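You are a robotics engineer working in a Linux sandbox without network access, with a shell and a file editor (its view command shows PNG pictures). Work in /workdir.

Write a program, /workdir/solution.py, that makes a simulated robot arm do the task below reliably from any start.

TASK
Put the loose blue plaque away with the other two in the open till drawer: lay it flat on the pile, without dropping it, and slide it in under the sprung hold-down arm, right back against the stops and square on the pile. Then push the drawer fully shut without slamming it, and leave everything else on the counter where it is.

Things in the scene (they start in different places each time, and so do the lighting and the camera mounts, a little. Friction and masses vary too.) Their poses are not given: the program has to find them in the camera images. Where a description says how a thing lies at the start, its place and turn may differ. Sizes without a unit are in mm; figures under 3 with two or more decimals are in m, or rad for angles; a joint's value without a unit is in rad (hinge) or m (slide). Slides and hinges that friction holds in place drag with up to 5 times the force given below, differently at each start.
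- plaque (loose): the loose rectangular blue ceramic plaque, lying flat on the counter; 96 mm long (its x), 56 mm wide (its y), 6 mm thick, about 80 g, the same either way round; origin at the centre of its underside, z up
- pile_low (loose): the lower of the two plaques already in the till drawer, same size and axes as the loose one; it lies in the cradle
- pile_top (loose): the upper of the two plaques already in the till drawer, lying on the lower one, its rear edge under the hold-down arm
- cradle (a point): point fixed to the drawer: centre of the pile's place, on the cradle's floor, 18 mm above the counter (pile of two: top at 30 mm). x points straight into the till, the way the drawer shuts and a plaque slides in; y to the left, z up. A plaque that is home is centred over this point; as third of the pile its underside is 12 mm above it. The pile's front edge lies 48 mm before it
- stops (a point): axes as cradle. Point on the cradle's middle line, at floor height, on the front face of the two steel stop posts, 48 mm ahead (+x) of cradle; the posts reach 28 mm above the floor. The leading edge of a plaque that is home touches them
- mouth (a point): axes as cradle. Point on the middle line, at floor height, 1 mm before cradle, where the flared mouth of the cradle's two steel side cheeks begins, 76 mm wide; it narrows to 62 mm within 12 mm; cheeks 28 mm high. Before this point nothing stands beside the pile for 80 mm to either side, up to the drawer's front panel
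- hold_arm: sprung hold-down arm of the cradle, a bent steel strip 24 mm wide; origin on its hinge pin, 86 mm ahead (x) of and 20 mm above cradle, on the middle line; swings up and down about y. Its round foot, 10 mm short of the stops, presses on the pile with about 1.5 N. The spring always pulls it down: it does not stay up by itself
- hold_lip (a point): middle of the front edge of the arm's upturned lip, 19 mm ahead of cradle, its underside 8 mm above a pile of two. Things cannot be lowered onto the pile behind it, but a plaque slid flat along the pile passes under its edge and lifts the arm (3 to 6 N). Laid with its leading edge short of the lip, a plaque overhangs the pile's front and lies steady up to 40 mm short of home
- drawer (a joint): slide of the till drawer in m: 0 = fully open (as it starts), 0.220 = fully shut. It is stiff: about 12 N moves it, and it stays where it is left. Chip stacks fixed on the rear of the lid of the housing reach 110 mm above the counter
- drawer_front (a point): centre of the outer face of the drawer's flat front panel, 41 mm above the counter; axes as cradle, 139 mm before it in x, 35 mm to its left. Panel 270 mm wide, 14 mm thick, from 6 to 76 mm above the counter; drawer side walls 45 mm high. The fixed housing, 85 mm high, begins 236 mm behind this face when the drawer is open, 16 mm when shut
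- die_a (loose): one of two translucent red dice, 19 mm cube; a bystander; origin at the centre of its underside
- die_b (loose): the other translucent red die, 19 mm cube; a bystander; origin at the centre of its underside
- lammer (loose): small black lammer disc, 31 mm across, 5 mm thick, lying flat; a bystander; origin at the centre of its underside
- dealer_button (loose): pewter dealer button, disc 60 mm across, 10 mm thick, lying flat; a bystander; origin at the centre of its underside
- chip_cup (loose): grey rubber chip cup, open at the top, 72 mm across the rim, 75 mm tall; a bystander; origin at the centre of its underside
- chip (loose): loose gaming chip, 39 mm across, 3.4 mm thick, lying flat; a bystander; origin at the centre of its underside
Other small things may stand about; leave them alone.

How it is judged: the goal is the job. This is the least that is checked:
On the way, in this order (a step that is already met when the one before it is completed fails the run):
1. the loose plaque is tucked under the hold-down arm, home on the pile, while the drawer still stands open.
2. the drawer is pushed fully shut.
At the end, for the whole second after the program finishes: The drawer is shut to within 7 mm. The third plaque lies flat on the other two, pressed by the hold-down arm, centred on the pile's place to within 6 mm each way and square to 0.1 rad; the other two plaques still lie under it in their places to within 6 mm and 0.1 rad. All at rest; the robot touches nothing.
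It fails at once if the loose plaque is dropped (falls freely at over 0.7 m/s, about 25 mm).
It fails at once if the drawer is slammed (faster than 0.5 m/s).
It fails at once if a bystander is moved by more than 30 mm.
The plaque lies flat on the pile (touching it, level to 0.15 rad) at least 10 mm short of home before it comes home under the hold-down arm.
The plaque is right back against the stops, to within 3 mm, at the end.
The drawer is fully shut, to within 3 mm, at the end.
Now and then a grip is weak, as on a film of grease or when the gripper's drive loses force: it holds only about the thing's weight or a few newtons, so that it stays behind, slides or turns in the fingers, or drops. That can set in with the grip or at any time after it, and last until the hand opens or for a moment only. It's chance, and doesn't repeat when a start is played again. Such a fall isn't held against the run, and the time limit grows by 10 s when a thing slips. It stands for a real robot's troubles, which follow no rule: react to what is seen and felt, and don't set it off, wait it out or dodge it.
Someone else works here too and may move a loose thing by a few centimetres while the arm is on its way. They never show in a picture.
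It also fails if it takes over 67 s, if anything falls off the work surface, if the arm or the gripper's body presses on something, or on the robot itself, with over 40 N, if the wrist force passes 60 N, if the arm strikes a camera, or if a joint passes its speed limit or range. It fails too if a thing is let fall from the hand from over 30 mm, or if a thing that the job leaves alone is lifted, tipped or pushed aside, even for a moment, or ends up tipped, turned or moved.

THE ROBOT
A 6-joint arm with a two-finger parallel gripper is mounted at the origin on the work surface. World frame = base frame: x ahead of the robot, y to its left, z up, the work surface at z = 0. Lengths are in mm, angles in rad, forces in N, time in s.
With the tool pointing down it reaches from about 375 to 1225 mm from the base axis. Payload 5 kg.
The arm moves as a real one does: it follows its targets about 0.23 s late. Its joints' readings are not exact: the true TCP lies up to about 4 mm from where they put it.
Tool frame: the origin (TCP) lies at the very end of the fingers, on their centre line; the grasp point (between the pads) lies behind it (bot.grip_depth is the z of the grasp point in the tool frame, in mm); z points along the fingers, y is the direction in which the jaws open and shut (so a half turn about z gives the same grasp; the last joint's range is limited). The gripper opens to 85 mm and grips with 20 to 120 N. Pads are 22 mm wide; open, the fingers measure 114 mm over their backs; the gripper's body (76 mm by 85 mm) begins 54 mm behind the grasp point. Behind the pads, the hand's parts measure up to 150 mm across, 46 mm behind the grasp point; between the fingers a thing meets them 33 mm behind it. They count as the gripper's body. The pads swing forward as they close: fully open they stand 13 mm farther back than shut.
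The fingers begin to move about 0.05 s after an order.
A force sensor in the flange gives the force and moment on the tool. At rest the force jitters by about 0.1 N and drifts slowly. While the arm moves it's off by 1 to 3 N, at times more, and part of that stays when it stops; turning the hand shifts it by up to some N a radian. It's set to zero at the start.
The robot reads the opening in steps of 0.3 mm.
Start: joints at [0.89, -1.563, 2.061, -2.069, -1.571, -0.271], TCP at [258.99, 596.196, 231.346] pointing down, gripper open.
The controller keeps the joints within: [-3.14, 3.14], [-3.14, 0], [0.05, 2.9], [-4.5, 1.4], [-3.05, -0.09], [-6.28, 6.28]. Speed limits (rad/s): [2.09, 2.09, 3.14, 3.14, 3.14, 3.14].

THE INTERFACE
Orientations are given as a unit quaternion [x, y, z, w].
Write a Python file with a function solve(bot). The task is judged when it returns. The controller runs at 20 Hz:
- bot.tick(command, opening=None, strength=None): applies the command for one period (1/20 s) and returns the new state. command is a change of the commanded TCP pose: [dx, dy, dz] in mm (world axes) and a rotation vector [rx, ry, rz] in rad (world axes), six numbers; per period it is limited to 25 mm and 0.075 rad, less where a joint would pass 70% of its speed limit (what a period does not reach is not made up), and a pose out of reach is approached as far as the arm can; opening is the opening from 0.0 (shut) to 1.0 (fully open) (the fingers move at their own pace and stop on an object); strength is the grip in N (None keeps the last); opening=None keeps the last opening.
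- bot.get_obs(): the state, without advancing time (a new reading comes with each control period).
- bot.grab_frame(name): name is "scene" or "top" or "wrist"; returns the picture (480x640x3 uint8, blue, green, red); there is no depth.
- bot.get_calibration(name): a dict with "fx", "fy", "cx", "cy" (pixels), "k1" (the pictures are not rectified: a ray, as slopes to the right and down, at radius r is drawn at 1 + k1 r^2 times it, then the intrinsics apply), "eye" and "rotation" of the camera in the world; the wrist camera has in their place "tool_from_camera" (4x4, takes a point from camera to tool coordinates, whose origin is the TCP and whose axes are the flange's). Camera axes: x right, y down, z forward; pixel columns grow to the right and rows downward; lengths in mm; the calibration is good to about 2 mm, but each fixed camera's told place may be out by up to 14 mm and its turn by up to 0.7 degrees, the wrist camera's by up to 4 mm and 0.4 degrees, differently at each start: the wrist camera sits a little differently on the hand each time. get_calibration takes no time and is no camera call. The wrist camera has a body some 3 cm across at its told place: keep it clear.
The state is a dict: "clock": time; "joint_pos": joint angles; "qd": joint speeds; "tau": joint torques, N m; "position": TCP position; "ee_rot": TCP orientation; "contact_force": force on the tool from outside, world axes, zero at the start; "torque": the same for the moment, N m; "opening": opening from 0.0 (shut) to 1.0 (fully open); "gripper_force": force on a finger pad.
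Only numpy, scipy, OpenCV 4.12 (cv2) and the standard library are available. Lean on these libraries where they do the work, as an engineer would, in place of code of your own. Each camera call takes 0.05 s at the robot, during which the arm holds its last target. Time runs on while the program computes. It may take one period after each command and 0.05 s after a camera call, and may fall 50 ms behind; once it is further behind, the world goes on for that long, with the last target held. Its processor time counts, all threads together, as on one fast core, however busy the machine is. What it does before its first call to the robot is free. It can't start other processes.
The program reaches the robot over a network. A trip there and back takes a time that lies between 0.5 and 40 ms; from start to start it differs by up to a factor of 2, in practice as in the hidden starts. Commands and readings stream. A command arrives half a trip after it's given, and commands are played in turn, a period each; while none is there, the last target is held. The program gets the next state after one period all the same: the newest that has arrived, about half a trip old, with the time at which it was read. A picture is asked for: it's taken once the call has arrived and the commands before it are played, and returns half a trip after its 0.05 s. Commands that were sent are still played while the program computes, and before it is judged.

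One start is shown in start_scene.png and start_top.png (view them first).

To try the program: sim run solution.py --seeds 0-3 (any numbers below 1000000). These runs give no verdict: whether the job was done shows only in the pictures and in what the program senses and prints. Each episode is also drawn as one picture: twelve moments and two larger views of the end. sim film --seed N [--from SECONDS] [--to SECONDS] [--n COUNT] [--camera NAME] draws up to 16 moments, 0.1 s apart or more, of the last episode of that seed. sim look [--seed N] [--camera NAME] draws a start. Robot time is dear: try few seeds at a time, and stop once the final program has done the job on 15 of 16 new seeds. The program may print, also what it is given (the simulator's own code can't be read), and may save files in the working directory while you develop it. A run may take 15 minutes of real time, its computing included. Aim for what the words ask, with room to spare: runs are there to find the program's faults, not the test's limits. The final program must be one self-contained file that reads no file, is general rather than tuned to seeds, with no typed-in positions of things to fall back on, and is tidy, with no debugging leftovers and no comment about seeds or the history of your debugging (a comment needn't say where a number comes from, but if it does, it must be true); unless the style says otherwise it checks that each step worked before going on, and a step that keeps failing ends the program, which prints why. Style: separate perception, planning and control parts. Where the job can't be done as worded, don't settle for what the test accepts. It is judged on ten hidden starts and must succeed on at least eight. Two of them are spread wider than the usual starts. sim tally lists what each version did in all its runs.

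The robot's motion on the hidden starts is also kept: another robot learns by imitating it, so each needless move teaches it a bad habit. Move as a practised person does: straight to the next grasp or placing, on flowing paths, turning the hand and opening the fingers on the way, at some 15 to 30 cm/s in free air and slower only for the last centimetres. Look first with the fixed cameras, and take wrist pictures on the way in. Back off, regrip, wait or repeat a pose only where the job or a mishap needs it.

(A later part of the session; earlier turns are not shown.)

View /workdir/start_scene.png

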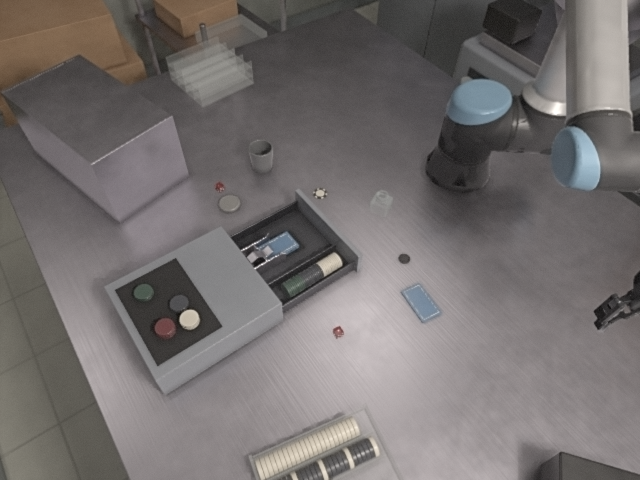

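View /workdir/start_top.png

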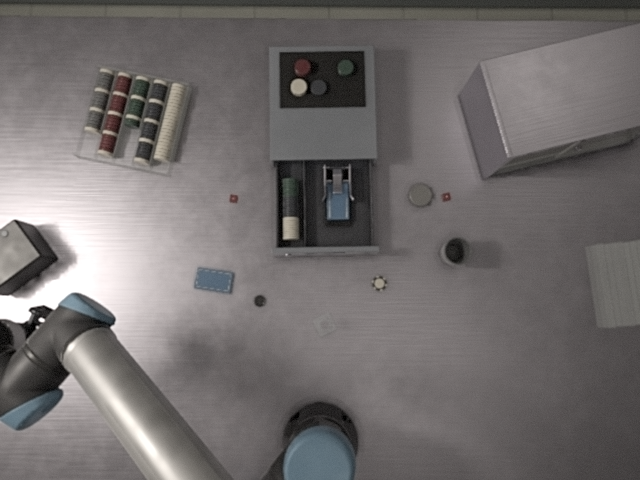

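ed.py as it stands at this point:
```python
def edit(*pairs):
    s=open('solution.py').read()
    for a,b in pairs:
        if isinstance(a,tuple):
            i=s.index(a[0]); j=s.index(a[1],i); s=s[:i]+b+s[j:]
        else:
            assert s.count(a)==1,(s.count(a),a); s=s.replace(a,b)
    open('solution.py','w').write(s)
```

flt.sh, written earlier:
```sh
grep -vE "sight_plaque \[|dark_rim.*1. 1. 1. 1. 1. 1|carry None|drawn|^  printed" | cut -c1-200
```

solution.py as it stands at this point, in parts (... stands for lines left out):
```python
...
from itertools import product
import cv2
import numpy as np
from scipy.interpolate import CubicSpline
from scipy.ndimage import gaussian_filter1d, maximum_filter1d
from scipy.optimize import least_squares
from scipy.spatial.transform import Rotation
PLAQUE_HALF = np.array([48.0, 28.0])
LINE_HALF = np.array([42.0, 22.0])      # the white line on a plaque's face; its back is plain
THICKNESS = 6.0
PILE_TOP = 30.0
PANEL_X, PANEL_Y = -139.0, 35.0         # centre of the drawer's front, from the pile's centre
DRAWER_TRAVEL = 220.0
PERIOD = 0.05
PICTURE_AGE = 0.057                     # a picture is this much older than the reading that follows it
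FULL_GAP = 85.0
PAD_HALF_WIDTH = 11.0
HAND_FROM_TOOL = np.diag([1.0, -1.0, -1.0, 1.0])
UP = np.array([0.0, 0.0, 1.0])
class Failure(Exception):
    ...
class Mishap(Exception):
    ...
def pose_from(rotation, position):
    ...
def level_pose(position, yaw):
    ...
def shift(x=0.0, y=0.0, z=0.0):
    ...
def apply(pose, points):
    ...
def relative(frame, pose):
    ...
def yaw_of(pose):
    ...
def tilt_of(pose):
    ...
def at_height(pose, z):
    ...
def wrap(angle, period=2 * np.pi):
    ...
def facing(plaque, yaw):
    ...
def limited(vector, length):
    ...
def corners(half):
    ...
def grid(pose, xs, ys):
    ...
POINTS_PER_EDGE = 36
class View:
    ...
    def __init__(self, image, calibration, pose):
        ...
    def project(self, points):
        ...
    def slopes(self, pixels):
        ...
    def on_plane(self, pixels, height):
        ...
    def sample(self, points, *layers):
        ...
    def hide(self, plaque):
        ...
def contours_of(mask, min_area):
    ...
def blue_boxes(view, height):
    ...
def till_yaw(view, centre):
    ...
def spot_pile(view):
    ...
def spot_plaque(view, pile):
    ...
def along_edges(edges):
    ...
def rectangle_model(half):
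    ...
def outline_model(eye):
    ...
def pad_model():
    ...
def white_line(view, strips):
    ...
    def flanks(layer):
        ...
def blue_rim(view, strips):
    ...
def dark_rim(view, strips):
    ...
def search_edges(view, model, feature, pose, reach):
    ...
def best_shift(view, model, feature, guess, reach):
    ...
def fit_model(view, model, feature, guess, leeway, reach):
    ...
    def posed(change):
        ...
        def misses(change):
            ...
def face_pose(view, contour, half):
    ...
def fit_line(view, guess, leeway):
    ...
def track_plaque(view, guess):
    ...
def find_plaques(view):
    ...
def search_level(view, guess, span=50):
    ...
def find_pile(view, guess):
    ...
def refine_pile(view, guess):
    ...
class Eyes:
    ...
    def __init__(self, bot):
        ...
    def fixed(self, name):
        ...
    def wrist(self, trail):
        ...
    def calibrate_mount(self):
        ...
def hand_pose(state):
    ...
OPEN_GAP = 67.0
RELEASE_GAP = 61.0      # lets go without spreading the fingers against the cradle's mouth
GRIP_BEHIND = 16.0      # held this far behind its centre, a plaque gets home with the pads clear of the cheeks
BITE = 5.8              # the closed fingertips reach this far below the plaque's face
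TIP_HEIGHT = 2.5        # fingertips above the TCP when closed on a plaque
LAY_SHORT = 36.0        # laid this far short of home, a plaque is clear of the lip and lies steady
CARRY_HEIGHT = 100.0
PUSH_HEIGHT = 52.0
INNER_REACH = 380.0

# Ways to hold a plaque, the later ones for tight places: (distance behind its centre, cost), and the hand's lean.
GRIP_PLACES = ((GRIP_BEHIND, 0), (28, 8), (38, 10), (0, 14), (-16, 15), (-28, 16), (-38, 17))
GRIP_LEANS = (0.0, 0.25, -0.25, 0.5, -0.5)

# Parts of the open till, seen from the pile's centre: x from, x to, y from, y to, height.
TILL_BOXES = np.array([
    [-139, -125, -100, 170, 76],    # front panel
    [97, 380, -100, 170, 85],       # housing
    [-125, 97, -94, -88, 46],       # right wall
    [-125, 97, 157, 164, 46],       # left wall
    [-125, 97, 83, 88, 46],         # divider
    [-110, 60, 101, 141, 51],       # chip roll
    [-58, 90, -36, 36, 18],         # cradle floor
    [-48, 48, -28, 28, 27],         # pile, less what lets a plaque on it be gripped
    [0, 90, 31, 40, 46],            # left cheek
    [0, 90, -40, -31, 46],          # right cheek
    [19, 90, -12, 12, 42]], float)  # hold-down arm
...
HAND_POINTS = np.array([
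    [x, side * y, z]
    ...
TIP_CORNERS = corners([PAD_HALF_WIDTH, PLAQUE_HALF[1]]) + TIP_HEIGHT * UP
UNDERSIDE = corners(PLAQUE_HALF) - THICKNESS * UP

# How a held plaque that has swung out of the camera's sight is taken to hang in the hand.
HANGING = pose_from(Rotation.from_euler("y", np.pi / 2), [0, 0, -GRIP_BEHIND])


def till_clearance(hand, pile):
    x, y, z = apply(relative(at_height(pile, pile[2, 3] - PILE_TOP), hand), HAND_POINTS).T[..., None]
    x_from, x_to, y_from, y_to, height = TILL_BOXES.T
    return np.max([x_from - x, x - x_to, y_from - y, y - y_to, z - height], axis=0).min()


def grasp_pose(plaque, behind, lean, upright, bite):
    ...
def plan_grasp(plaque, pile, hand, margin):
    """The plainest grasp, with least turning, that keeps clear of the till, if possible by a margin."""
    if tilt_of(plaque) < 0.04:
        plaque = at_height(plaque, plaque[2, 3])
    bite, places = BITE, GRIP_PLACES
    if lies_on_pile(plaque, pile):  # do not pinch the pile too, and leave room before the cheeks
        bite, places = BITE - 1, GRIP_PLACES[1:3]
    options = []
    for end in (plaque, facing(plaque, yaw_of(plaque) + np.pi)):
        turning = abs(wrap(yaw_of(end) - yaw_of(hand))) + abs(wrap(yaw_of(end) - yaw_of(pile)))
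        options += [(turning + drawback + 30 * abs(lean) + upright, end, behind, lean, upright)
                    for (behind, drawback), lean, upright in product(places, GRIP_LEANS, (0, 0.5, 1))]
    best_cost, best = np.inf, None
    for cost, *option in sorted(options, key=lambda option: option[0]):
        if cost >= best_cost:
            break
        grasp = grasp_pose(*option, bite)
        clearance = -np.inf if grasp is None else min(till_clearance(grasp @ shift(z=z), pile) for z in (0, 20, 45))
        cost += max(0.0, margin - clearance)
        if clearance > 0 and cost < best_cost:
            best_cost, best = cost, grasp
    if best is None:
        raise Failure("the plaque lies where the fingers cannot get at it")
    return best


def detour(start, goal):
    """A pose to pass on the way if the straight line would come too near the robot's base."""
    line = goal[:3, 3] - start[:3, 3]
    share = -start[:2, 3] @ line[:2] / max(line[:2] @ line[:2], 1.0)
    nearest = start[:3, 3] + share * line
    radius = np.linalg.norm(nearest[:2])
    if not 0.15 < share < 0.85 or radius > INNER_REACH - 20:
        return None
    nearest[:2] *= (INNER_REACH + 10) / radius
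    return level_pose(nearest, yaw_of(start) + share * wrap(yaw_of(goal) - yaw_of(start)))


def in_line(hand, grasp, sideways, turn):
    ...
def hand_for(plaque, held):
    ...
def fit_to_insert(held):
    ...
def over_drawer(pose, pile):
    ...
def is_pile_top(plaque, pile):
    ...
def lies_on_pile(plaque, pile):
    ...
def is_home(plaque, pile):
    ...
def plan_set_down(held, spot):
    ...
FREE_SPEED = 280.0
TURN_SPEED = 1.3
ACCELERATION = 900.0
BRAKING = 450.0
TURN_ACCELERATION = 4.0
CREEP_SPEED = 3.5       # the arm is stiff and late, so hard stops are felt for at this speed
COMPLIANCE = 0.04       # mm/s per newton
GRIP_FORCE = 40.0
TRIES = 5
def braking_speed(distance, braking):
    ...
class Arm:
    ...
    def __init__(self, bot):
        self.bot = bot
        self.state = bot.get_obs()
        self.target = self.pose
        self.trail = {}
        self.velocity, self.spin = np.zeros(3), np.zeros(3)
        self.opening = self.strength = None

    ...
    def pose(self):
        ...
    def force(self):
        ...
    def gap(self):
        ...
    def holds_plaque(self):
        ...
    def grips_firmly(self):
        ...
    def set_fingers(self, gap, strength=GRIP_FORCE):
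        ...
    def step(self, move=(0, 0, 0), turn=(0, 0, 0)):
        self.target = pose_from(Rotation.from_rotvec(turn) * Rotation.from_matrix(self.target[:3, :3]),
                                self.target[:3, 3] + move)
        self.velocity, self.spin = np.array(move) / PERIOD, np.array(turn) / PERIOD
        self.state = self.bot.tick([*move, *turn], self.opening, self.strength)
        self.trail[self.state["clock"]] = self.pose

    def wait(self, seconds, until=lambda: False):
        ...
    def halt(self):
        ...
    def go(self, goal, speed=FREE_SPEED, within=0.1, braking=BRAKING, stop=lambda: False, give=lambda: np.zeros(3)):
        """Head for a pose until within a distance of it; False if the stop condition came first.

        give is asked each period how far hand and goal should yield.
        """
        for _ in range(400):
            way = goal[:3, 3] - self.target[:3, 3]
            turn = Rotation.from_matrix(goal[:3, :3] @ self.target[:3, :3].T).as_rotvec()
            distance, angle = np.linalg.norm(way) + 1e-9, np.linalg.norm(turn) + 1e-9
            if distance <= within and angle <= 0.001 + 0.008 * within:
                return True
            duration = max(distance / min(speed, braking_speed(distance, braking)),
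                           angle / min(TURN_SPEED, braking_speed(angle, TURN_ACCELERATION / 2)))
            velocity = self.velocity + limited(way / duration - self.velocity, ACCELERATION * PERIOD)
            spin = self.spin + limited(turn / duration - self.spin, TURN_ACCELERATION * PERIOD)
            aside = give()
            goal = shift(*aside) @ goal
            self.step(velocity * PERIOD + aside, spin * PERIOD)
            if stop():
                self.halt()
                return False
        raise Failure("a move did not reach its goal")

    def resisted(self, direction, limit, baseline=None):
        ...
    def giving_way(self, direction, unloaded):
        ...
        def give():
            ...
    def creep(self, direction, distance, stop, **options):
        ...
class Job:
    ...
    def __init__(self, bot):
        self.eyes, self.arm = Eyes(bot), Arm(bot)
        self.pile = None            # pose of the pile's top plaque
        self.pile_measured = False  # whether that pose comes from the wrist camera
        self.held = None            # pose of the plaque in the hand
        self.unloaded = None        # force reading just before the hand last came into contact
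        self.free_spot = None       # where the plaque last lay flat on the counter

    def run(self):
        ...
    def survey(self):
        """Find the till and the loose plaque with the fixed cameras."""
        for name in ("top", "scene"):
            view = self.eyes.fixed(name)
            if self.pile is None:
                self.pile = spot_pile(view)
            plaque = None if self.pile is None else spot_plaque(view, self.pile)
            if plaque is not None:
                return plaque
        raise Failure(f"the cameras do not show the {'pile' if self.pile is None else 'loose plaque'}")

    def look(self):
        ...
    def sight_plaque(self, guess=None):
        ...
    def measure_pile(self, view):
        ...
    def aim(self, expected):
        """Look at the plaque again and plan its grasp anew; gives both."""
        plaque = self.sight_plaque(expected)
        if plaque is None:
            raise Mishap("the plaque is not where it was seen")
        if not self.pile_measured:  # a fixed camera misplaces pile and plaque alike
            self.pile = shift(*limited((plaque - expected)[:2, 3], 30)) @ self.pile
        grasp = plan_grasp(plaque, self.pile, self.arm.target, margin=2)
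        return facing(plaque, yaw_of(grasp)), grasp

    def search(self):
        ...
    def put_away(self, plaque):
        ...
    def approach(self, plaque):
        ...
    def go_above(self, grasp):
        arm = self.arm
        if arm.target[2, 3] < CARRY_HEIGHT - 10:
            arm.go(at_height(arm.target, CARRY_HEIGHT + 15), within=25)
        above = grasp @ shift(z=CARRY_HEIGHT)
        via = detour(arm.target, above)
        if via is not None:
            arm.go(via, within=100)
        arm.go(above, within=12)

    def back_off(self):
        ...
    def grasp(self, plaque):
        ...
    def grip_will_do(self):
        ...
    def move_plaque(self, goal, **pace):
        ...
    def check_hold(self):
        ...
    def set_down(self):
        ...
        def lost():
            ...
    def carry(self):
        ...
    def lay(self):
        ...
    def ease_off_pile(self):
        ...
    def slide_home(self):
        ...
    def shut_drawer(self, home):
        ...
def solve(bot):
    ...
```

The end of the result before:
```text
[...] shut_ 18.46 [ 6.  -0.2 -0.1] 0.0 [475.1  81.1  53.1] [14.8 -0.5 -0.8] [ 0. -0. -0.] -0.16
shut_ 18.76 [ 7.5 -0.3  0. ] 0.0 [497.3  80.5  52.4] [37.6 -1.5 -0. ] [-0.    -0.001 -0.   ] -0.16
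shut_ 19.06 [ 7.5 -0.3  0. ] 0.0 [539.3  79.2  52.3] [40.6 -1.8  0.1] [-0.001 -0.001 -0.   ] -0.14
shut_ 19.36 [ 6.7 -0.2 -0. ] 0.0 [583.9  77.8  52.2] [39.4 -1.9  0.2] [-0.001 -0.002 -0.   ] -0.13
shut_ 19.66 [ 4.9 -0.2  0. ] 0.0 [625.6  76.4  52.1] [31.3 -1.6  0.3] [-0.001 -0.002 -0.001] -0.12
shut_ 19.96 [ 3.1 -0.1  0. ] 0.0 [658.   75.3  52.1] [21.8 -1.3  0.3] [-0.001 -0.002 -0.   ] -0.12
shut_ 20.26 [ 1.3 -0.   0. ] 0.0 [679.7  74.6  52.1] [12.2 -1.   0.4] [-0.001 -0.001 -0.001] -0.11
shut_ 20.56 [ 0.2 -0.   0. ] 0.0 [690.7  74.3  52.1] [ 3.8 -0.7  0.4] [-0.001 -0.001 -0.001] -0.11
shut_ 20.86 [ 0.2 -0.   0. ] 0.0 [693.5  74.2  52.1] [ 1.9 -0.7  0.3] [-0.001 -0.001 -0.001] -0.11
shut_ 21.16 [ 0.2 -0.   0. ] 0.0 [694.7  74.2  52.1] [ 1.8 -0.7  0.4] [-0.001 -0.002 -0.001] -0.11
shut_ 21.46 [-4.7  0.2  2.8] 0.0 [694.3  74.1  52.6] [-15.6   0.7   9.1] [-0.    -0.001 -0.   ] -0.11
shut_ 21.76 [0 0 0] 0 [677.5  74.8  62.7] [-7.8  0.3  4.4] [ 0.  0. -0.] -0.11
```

```bash
cd /workdir; python3 - <<'E'
from ed import edit
edit(
("INNER_REACH = 380.0\n","INNER_REACH = 380.0\nMIDDLE_HEADING = 0.5    # the hand is kept within about half a turn of this, well inside the last joint's range\n"),
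("def till_clearance",'''def heading_of(pose):
    return MIDDLE_HEADING + wrap(yaw_of(pose) - MIDDLE_HEADING)


def turn_to(heading, pose):
    """The turn from a heading to a pose: the short way if it is small, else the way that does not wind up the wrist."""
    turn = wrap(yaw_of(pose) - heading)
    return turn if abs(turn) < 1 else heading_of(pose) - heading


def till_clearance'''),
("abs(wrap(yaw_of(end) - yaw_of(hand))) + abs(wrap(yaw_of(end) - yaw_of(pile)))","abs(turn_to(heading_of(hand), end)) + abs(turn_to(heading_of(end), pile))"),
("share * wrap(yaw_of(goal) - yaw_of(start))","share * turn_to(heading_of(start), goal)"),
("        self.trail = {}\n","        self.heading = heading_of(self.target)  # the target's yaw, counted through whole turns\n        self.trail = {}                         # the hand's measured pose by time\n"),
("        self.velocity, self.spin = np.array(move)","        self.heading += wrap(yaw_of(self.target) - self.heading)\n        self.velocity, self.spin = np.array(move)"),
("        for _ in range(400):\n","        heading = self.heading + turn_to(self.heading, goal)\n        for _ in range(400):\n"),
("            distance, angle = np","            if abs(heading - self.heading) > 2.5:\n                turn = UP * (heading - self.heading)\n            distance, angle = np"),
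("        plaque = self.sight_plaque(expected)\n","        plaque = self.sight_plaque(expected)\n        if plaque is None:  # the picture may have been blurred\n            self.arm.wait(0.2)\n            plaque = self.sight_plaque(expected)\n"),
("arm.go(above, within=12)","arm.go(above, within=7)"),
)
E
cat solution.py harness.py > dev.py; sim run dev.py --seeds 15 | sh flt.sh
cat solution.py > probe4.py; cat >> probe4.py <<'E'
def solve(bot):
    a=Arm(bot); a.set_fingers(0)
    for p in ([400,0,120],[340,-60,100],[290,-90,100],[290,-90,55]):
        a.go(level_pose(p,0)); a.wait(.5); print(p,a.pose[:3,3].round(1),a.state['joint_pos'].round(2))
E
sim run probe4.py --seeds 3
```

```text
seed 15: ran (19.48 s, 0.12 s of it while the program computed)
  peaks (forces smoothed over 0.04 s; joint_speed as a share of its limit): {'wrist_N': 30.83, 'joint_speed': 0.49}
    The plaque is home and the drawer is shut.
    0.00 survey [426.2 290.7 6.0 | 0.000 0.000 0.951] F0.0 pile[583.4 37.0 30.0 | 0.000 0.000 -0.133]
    5.17 grasp [428.3 284.7 6.5 | -0.000 0.010 -2.175] F28.5 
    5.57 check_hold  F0.0 [16.2 0.1 7.4 | 0.002 0.011 -0.000]
    7.65 check_hold  F0.0 [16.2 -0.1 7.5 | 0.006 0.009 -0.001]
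         fit white_line (10, 10, 3) [585.2 30.5 30.4 | 0.000 -0.001 -0.122] sup [0.9 0.9 1.  0. ]
    8.78 check_hold  F0.0 [16.2 -0.1 7.5 | 0.004 0.009 -0.001]
         fit white_line (2, 5, 2) [585.3 30.3 30.8 | 0.000 -0.001 -0.125] sup [0.4 0.4 0.  0.4]
    10.22 lay None F8.6 
         home? [1.4 0.1 5.8 | 0.001 0.006 -0.002]()
    12.27 slide_home [586.7 30.3 36.6 | 0.001 0.006 -0.127] F18.5 
    18.15 shut_drawer None F33.0 
    rec 32101
1 run
seed 3: ran (7.82 s)
  peaks (forces smoothed over 0.04 s; joint_speed as a share of its limit): {'wrist_N': 1.14, 'joint_speed': 0.35}
  printed:
    [400, 0, 120] [399.9   0.4 120.1] [-0.45 -1.93  2.58 -2.22 -1.57 -0.45]
    [340, -60, 100] [340.2 -59.8 100.1] [-0.7  -2.05  2.68 -2.2  -1.57 -0.7 ]
    [290, -90, 100] [290.3 -89.9 100. ] [-0.91 -2.21  2.73 -2.09 -1.57 -0.91]
    [290, -90, 55] [290.  -90.   55.4] [-0.91 -2.1   2.79 -2.26 -1.57 -0.91]
seed 3 drawn, picture: /workdir/pics/film_41_3.png
1 run
```

```bash
cd /workdir; for s in $(seq 40 99); do for c in top wrist; do f=$(sim look --seed $s --camera $c | cut -d' ' -f2); mv $f L/${c}_$s.png; done; done; python3 - <<'E'
import pickle; from solution import *
P=pickle.load(open('d/probe.pkl','rb')); c=P['top'][0]; cw=P['wrist'][0]; I=[]
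for s in range(40,100):
    im=cv2.imread(f'L/top_{s}.png'); v=View(im,c,pose_from(Rotation.from_quat(c['rotation']),c['eye'])); p=spot_pile(v); q=p if p is None else spot_plaque(v,p)
    pad,su=fit_model(View(cv2.imread(f'L/wrist_{s}.png'),cw,HAND_FROM_TOOL@cw['tool_from_camera']), pad_model(), dark_rim, np.eye(4), (4, 4, 4, 1e-4, 1e-4, 0.004), 9)
    if su.mean()<.85: print(s,'pads',su.round(1),pad[:3,3].round(1))
    if q is None: print(s,'MISS',p is None)
    else:
        g=plan_grasp(q,p,level_pose([259,596,231],1.16),8)
        if till_clearance(g,p)<15 or not -1.2<heading_of(g)<2.3: print(s,'tight',till_clearance(g,p).round(),heading_of(g).round(2),relative(g,q)[0,3].round())
        for a in(p,q): cv2.polylines(im,[v.project(apply(a,corners(PLAQUE_HALF+6))).round().astype(np.int32)],True,(0,0,255))
    I.append(cv2.resize(im[110:370,70:570],None,fx=.62,fy=.62,interpolation=cv2.INTER_AREA))
cv2.imwrite('m.png',np.vstack([np.hstack(I[k:k+6]) for k in range(0,60,6)]))
E
python3 -m pyflakes solution.py; awk 'length>120' solution.py; for n in $(grep -oE "^(def|class) \w+|^    def \w+|^[A-Z_]+" solution.py | awk '{print $NF}' | sort -u); do [ $(grep -cw $n solution.py) -lt 2 ] && echo unused $n; done
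```

View /workdir/m.png

```text
50 tight 6.0 3.6 16.0
60 MISS False
96 MISS False
unused U
unused solve
```

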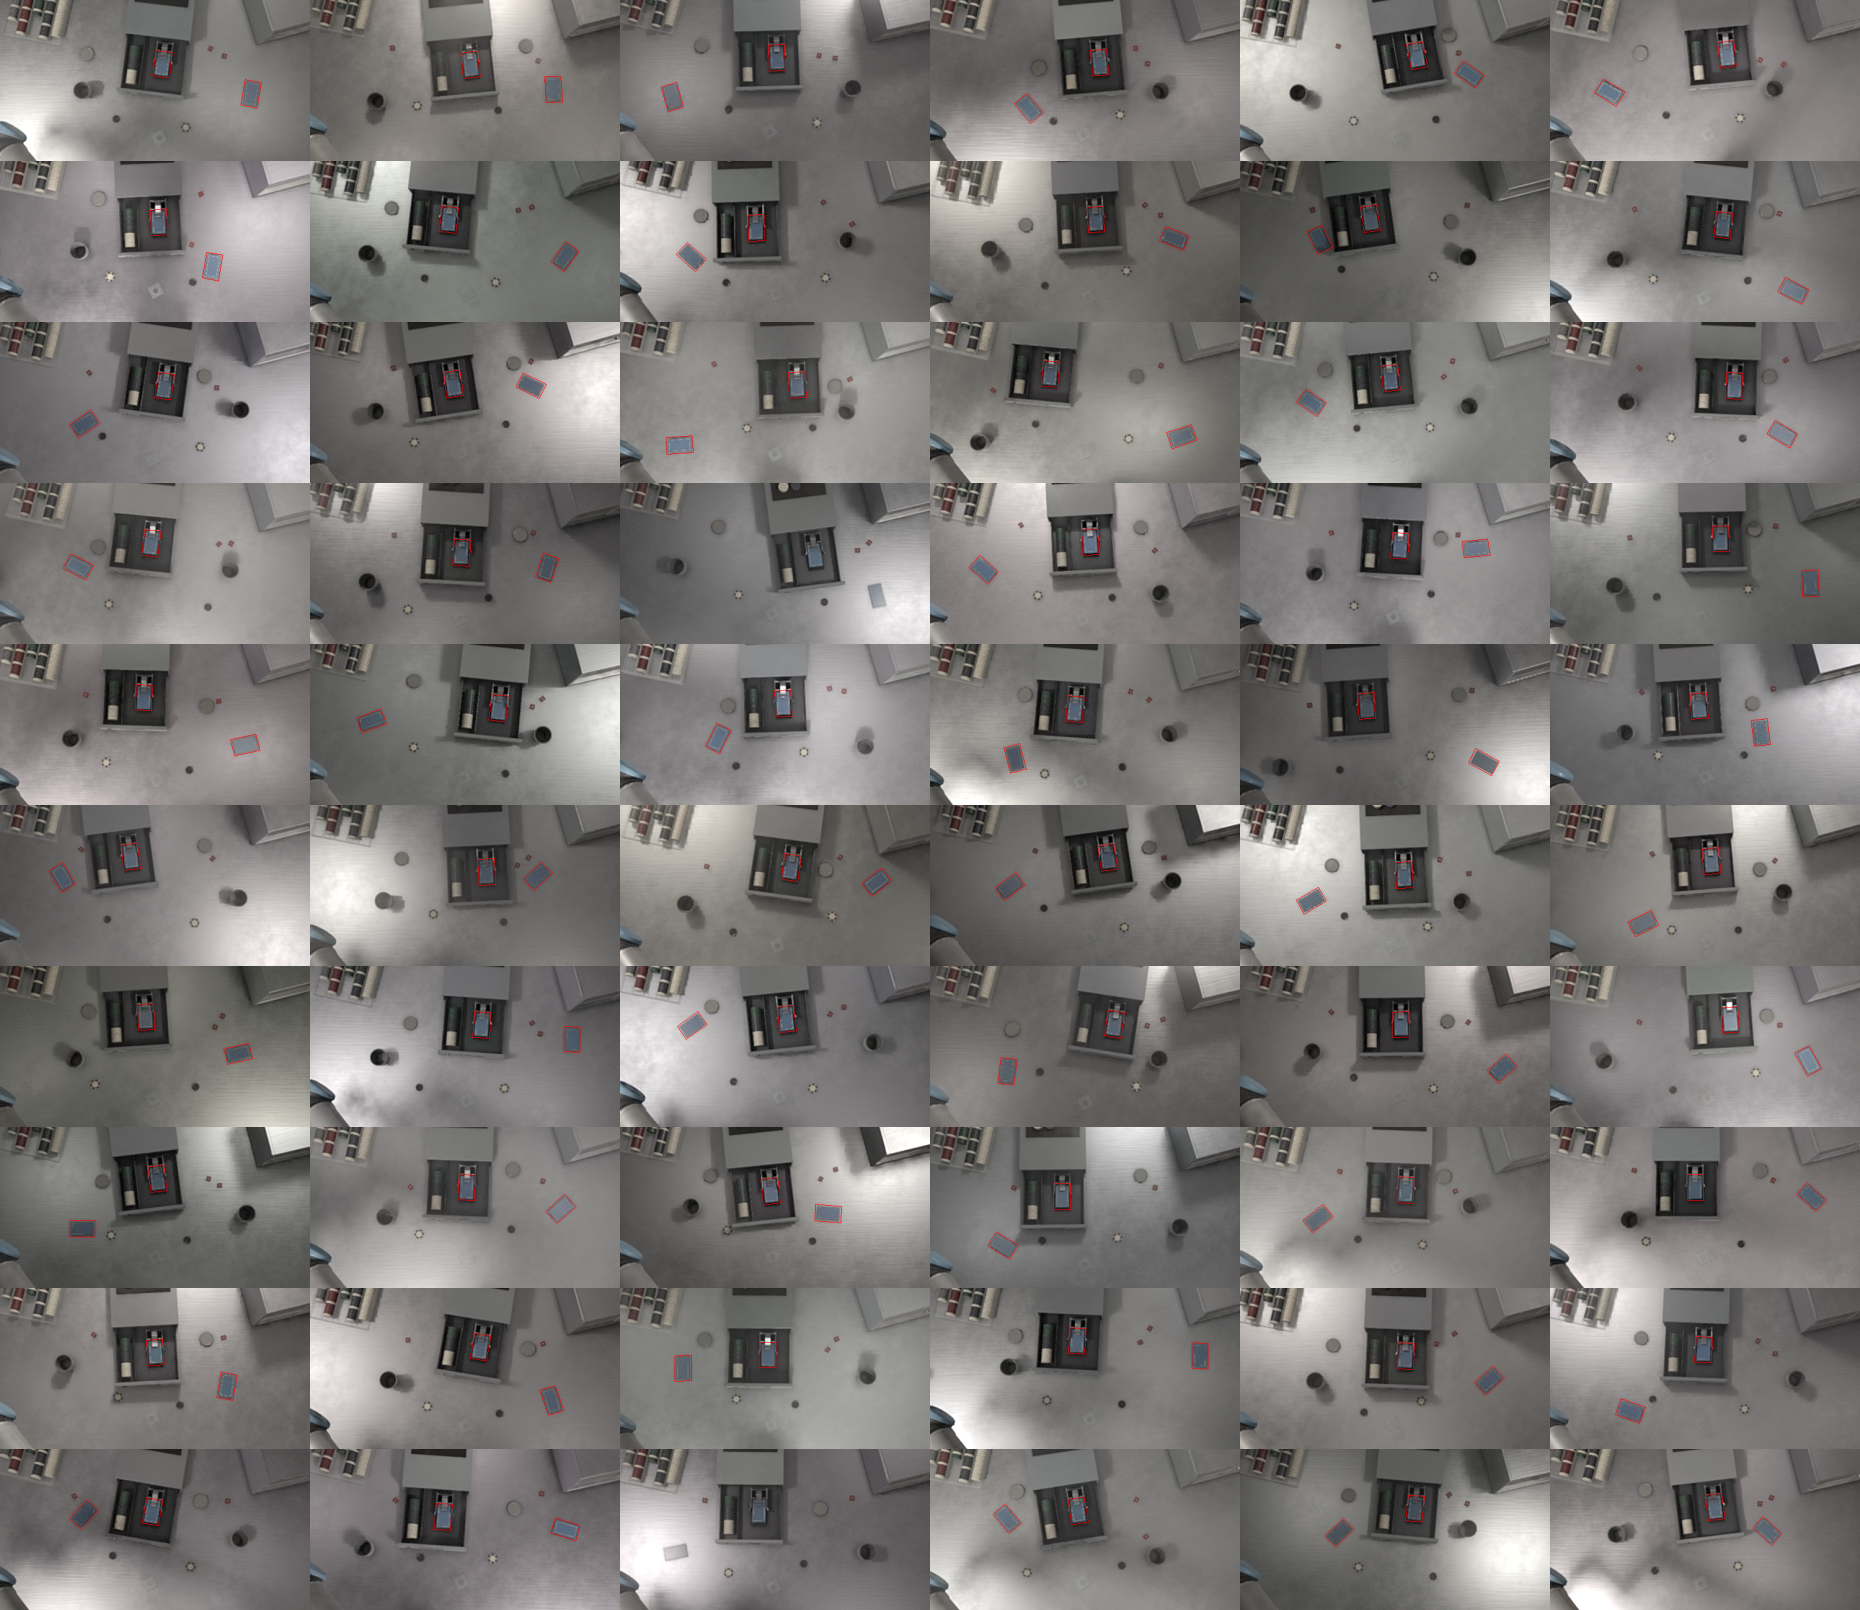

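```bash
cd /workdir; python3 - <<'E'
from ed import edit
edit(
("            if self.pile is None:\n                self.pile = spot_pile(view)\n","            self.same_camera = self.pile is None\n            if self.pile is None:\n                self.pile = spot_pile(view)\n"),
("        if not self.pile_measured:  # a fixed","        if self.same_camera and not self.pile_measured:  # a fixed"),
("        self.held = None  ","        self.same_camera = False    # whether one fixed camera spotted both pile and plaque\n        self.held = None  "),
)
E
cat solution.py harness.py > dev.py; sim run dev.py --seeds 50,60,96 | sh flt.sh
```

```text
seed 50: ran (20.05 s, 0.12 s of it while the program computed)
  peaks (forces smoothed over 0.04 s; joint_speed as a share of its limit): {'wrist_N': 33.34, 'joint_speed': 0.53}
    The plaque is home and the drawer is shut.
    0.00 survey [507.9 281.3 6.0 | 0.000 0.000 0.481] F0.0 pile[590.1 72.1 30.0 | 0.000 0.000 0.142]
    4.57 grasp [519.6 294.5 6.8 | 0.002 0.001 -2.673] F20.9 
    4.97 check_hold  F0.0 [16.1 0.1 7.6 | 0.010 0.005 -0.001]
    8.16 check_hold  F0.0 [15.9 -0.1 7.5 | 0.005 0.004 -0.001]
         fit white_line (10, 10, 3) [603.2 81.9 30.6 | 0.000 0.000 0.126] sup [1.  1.  1.  0.4]
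    9.31 check_hold  F0.0 [15.9 -0.1 7.5 | 0.006 0.004 -0.001]
         fit white_line (2, 5, 2) [604.2 82.6 30.6 | 0.000 0.000 0.132] sup [0.4 0.4 0.  0.4]
    10.77 lay None F8.3 
         home? [1.5 0.0 6.1 | -0.002 -0.005 0.000]()
    12.87 slide_home [605.7 82.8 36.7 | -0.001 -0.005 0.132] F16.6 
    18.71 shut_drawer None F34.0 
    rec 58149
seed 60: ran (21.02 s, 0.11 s of it while the program computed)
  peaks (forces smoothed over 0.04 s; joint_speed as a share of its limit): {'wrist_N': 30.0, 'joint_speed': 0.38}
    The plaque is home and the drawer is shut.
    0.00 survey [369.4 -440.1 6.0 | 0.000 0.000 0.228] F0.0 pile[545.6 -183.1 30.0 | 0.000 0.000 0.138]
         fit white_line (10, 10, 10) [388.2 -435.7 55.4 | -0.032 -0.228 0.252] sup [0.  0.8 0.9 0. ]
         fit white_line (10, 10, 10) [371.6 -444.6 3.6 | 0.005 0.037 0.227] sup [0.  0.  1.  0.8]
         fit blue_rim (10, 10, 10) [372.4 -443.5 10.2 | -0.010 -0.066 0.234] sup [0.  1.  1.  0.9]
         fit white_line (10, 10, 10) [377.9 -425.0 66.6 | -0.181 -0.257 0.295] sup [0.2 0.  0.  0.6]
         fit blue_rim (10, 10, 10) [387.5 -422.9 64.1 | -0.087 -0.290 0.288] sup [0.1 0.  0.8 0. ]
         fit white_line (10, 10, 10) [373.2 -443.5 12.2 | 0.003 -0.077 0.229] sup [0.  0.1 1.  0.7]
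         fit blue_rim (10, 10, 10) [372.8 -443.2 13.5 | -0.015 -0.109 0.237] sup [0.  1.  1.  0.9]
         fit white_line (10, 10, 10) [416.7 -290.8 42.2 | -0.977 1.161 2.405] sup [0.  0.  0.1 0. ]
         fit blue_rim (10, 10, 10) [417.8 -290.6 42.3 | -0.954 1.156 2.449] sup [0. 0. 0. 0.]
         fit white_line (10, 10, 10) [372.1 -444.6 6.1 | 0.004 0.000 0.228] sup [0.  0.  1.  0.8]
         fit blue_rim (10, 10, 10) [372.4 -443.5 10.3 | -0.011 -0.067 0.235] sup [0.  1.  1.  0.9]
    4.34 sight_plaque None F0.0 
    6.85 grasp [372.1 -443.1 6.1 | -0.006 -0.002 0.232] F26.3 
    7.25 check_hold  F0.0 [16.0 0.1 7.8 | -0.007 0.000 0.004]
    8.69 check_hold  F0.0 [16.0 0.0 7.8 | -0.005 -0.000 0.003]
         fit white_line (10, 10, 3) [534.5 -179.5 28.4 | 0.001 -0.001 0.130] sup [0.8 1.  1.  0.1]
    9.82 check_hold  F0.0 [16.0 0.0 7.9 | -0.003 -0.001 0.003]
         fit white_line (2, 5, 2) [532.3 -180.7 30.5 | 0.001 -0.001 0.131] sup [0.3 0.3 0.  0.4]
    11.16 lay None F8.2 
         home? [3.4 -0.2 5.9 | -0.005 -0.004 0.002]()
    13.81 slide_home [535.7 -180.4 36.4 | -0.005 -0.005 0.134] F18.5 
    19.69 shut_drawer None F34.4 
    rec 18980
seed 96: ran (17.62 s, 0.05 s of it while the program computed)
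  peaks (forces smoothed over 0.04 s; joint_speed as a share of its limit): {'wrist_N': 31.54, 'joint_speed': 0.31}
    The plaque is home and the drawer is shut.
    0.00 survey [424.9 393.6 6.0 | 0.000 0.000 1.790] F0.0 pile[589.5 47.2 30.0 | 0.000 0.000 0.001]
    3.73 grasp [426.6 398.4 7.2 | 0.001 -0.003 1.774] F19.1 
    4.12 check_hold  F0.0 [15.9 -0.0 7.1 | -0.001 0.002 -0.001]
    6.01 check_hold  F0.0 [15.9 -0.0 7.0 | -0.001 0.002 -0.001]
         fit white_line (10, 10, 3) [599.2 52.9 30.8 | 0.001 -0.001 -0.025] sup [1.  1.  1.  0.4]
    7.14 check_hold  F0.0 [15.9 0.0 7.0 | -0.002 0.001 -0.001]
         fit white_line (2, 5, 2) [599.8 53.2 31.6 | 0.001 -0.001 -0.022] sup [0.4 0.4 0.  0.4]
    8.72 lay None F9.7 
         home? [0.5 -0.1 5.3 | 0.002 -0.005 0.002]()
    10.52 slide_home [600.3 53.1 36.9 | 0.002 -0.006 -0.020] F18.6 
    16.30 shut_drawer None F33.4 
    rec 63273
3 run
```

```bash
cd /workdir; sim run solution.py --seeds 1000-1007 | tee a.log | sh flt.sh
```

```text
seed 1000: ran (19.32 s)
  peaks (forces smoothed over 0.04 s; joint_speed as a share of its limit): {'wrist_N': 29.13, 'joint_speed': 0.38}; upsets: ['plaque was moved 30 mm at 3.0 s']
    The plaque is home and the drawer is shut.
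seed 1001: ran (18.32 s)
  peaks (forces smoothed over 0.04 s; joint_speed as a share of its limit): {'wrist_N': 30.67, 'joint_speed': 0.24}; upsets: ['plaque was moved 31 mm at 1.5 s']
    The plaque is home and the drawer is shut.
seed 1002: ran (17.99 s)
  peaks (forces smoothed over 0.04 s; joint_speed as a share of its limit): {'wrist_N': 31.07, 'joint_speed': 0.31}
    The plaque is home and the drawer is shut.
seed 1003: ran (19.37 s)
  peaks (forces smoothed over 0.04 s; joint_speed as a share of its limit): {'wrist_N': 30.32, 'joint_speed': 0.44}; upsets: ['plaque was moved 34 mm at 0.6 s']
    3.9 s: the plaque slipped out of the fingers
    The plaque is home and the drawer is shut.
seed 1004: ran (17.68 s)
  peaks (forces smoothed over 0.04 s; joint_speed as a share of its limit): {'wrist_N': 28.86, 'joint_speed': 0.25}; upsets: ['plaque was moved 32 mm at 1.0 s']
    The plaque is home and the drawer is shut.
seed 1005: ran (20.18 s)
  peaks (forces smoothed over 0.04 s; joint_speed as a share of its limit): {'wrist_N': 30.07, 'joint_speed': 0.32}
    The plaque is home and the drawer is shut.
seed 1006: ran (20.48 s)
  peaks (forces smoothed over 0.04 s; joint_speed as a share of its limit): {'wrist_N': 35.33, 'joint_speed': 0.43}; upsets: ['plaque was moved 27 mm at 3.5 s']
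    The plaque is home and the drawer is shut.
seed 1007: ran (17.81 s, 0.11 s of it while the program computed)
  peaks (forces smoothed over 0.04 s; joint_speed as a share of its limit): {'wrist_N': 31.92, 'joint_speed': 0.29}; upsets: ['plaque was moved 19 mm at 0.8 s']
    The plaque is home and the drawer is shut.
8 run
```

```bash
cd /workdir; sim run solution.py --seeds 1008-1015 | tee b.log | sh flt.sh; sim tally | tail -3; cat > ver.py <<'E'
import re,subprocess,cv2,numpy as np,sys
I=[];E=[]
txt=''.join(open(f).read() for f in sys.argv[1:])
for s,t in re.findall(r'seed (\d+): ran \(([\d.]+) s',txt):
    t=float(t)-7.0
    o=subprocess.run(f'sim film --seed {s} --from {t} --to {t+.1} --n 1 --camera wrist',shell=True,capture_output=True,text=True).stdout
    im=cv2.imread(re.search(r'/work\S+png',o)[0]); h=im.shape[0]; I.append(cv2.resize(im[:,:h*4//3],(480,360)))
    E.append(cv2.resize(cv2.imread(re.search(rf'seed {s} drawn, picture: (\S+)',txt)[1])[675:],(500,188)))
for n,L in(('m',I),('z',E)): cv2.imwrite(n+'.png',np.vstack([np.hstack(L[k:k+4]) for k in range(0,len(L)//4*4,4)]))
E
python3 ver.py a.log b.log
```

View /workdir/m.png

View /workdir/z.png

```text
seed 1008: ran (17.92 s)
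  peaks (forces smoothed over 0.04 s; joint_speed as a share of its limit): {'wrist_N': 32.23, 'joint_speed': 0.37}; upsets: ['plaque was moved 19 mm at 1.2 s']
    The plaque is home and the drawer is shut.
seed 1009: ran (21.67 s)
  peaks (forces smoothed over 0.04 s; joint_speed as a share of its limit): {'wrist_N': 31.42, 'joint_speed': 0.25}; upsets: ['plaque was moved 32 mm at 1.5 s']
    12.2 s: the plaque slid in the fingers
    The plaque is home and the drawer is shut.
seed 1010: ran (20.8 s, 0.28 s of it while the program computed)
  peaks (forces smoothed over 0.04 s; joint_speed as a share of its limit): {'wrist_N': 32.47, 'joint_speed': 0.36}
    The plaque is home and the drawer is shut.
seed 1011: ran (20.61 s, 0.05 s of it while the program computed)
  peaks (forces smoothed over 0.04 s; joint_speed as a share of its limit): {'wrist_N': 34.14, 'joint_speed': 0.27}; upsets: ['plaque was moved 32 mm at 1.0 s']
    4.4 s: the plaque slipped out of the fingers
    The plaque is home and the drawer is shut.
seed 1012: ran (20.55 s, 0.23 s of it while the program computed)
  peaks (forces smoothed over 0.04 s; joint_speed as a share of its limit): {'wrist_N': 31.08, 'joint_speed': 0.49}
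    The plaque is home and the drawer is shut.
seed 1013: ran (17.45 s, 0.11 s of it while the program computed)
  peaks (forces smoothed over 0.04 s; joint_speed as a share of its limit): {'wrist_N': 32.6, 'joint_speed': 0.23}; upsets: ['plaque was moved 30 mm at 1.4 s']
    The plaque is home and the drawer is shut.
seed 1014: ran (19.42 s, 0.12 s of it while the program computed)
  peaks (forces smoothed over 0.04 s; joint_speed as a share of its limit): {'wrist_N': 30.0, 'joint_speed': 0.47}
    The plaque is home and the drawer is shut.
seed 1015: ran (18.53 s)
  peaks (forces smoothed over 0.04 s; joint_speed as a share of its limit): {'wrist_N': 29.62, 'joint_speed': 0.33}; upsets: ['plaque was moved 29 mm at 1.1 s']
    The plaque is home and the drawer is shut.
8 run
version 20, probe4.py: 1 runs, on seeds 3; peak wrist force 1 N, highest fall 0 mm, largest shift of a thing to be left alone 0 mm
version 21, dev.py: 3 runs, on seeds 50,60,96; peak wrist force 33 N, highest fall 0 mm, largest shift of a thing to be left alone 0 mm
version 22, solution.py as it stands: 16 runs, on seeds 1000-1015; peak wrist force 35 N, highest fall 9 mm, largest shift of a thing to be left alone 0 mm
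```

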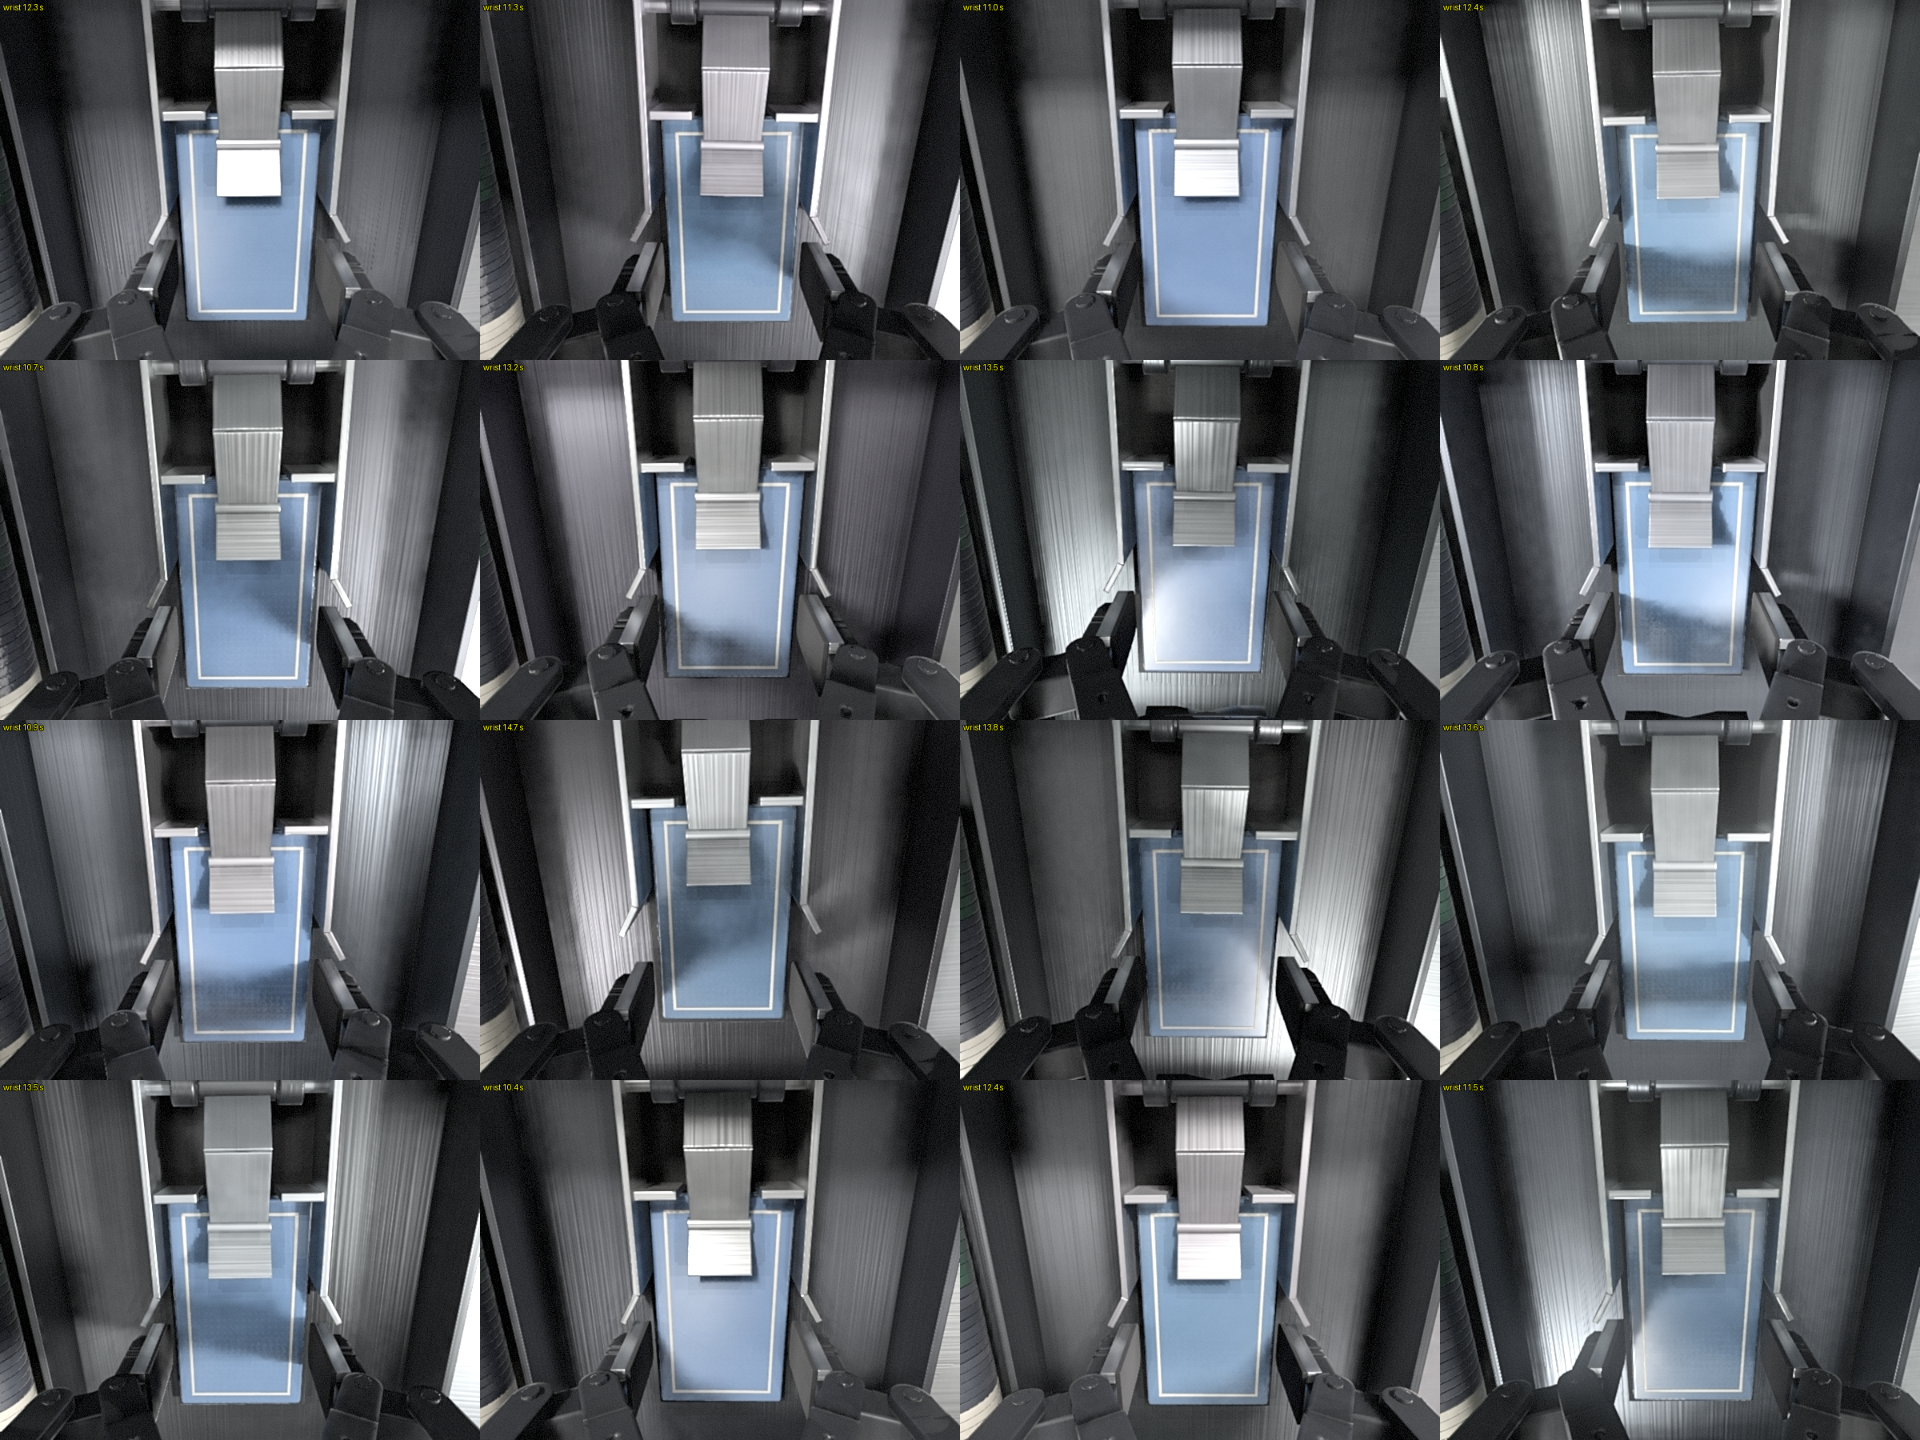

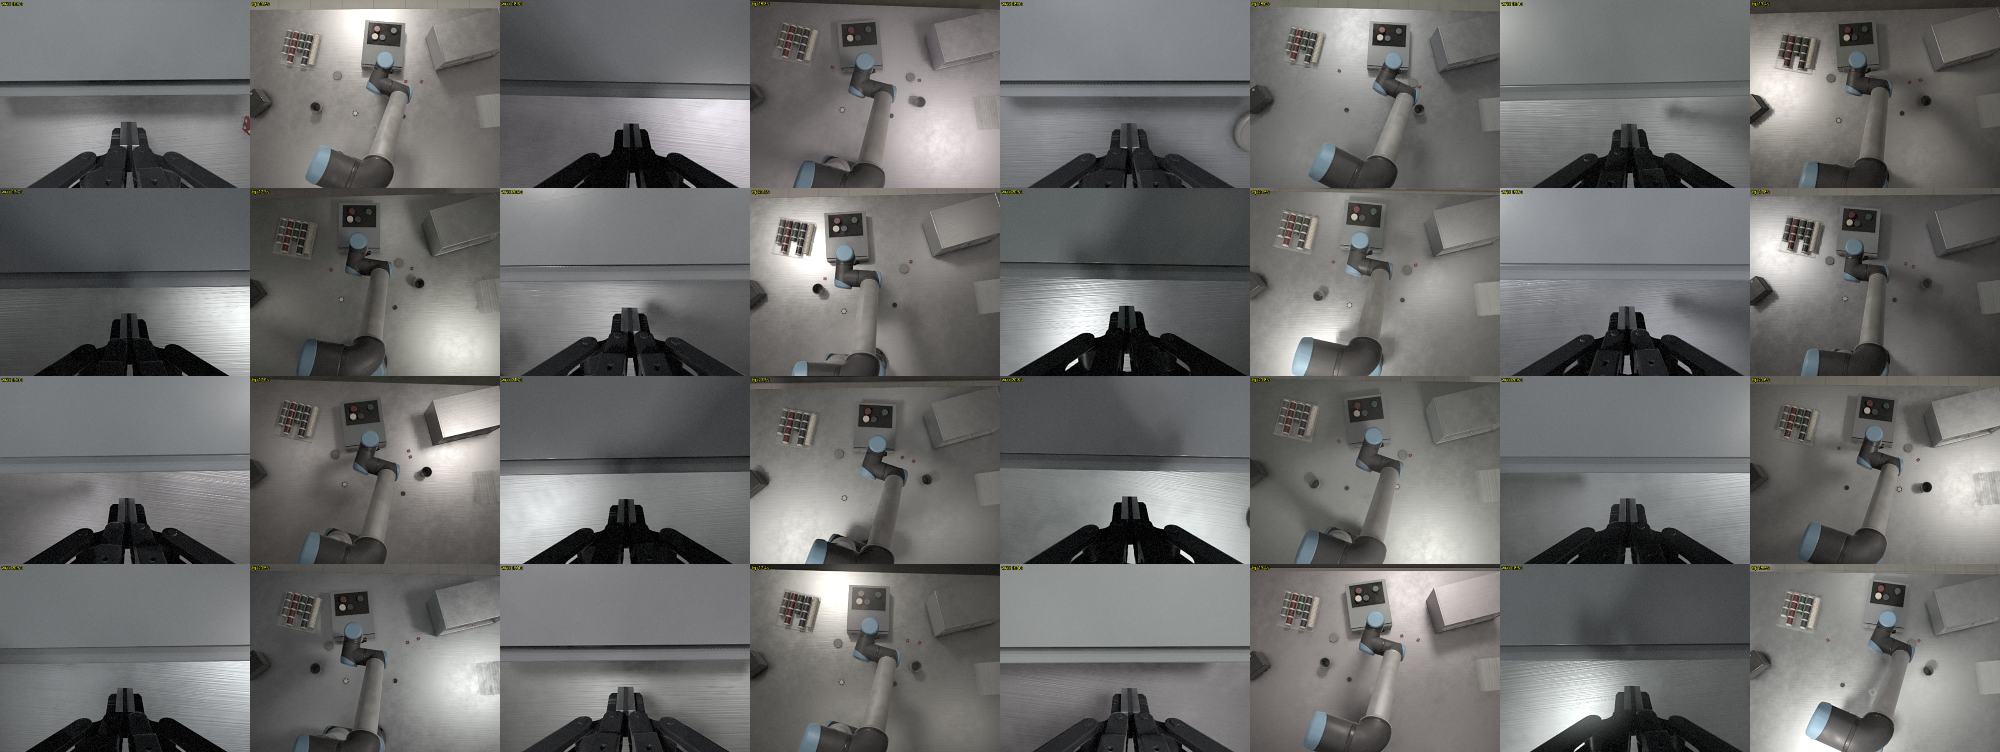

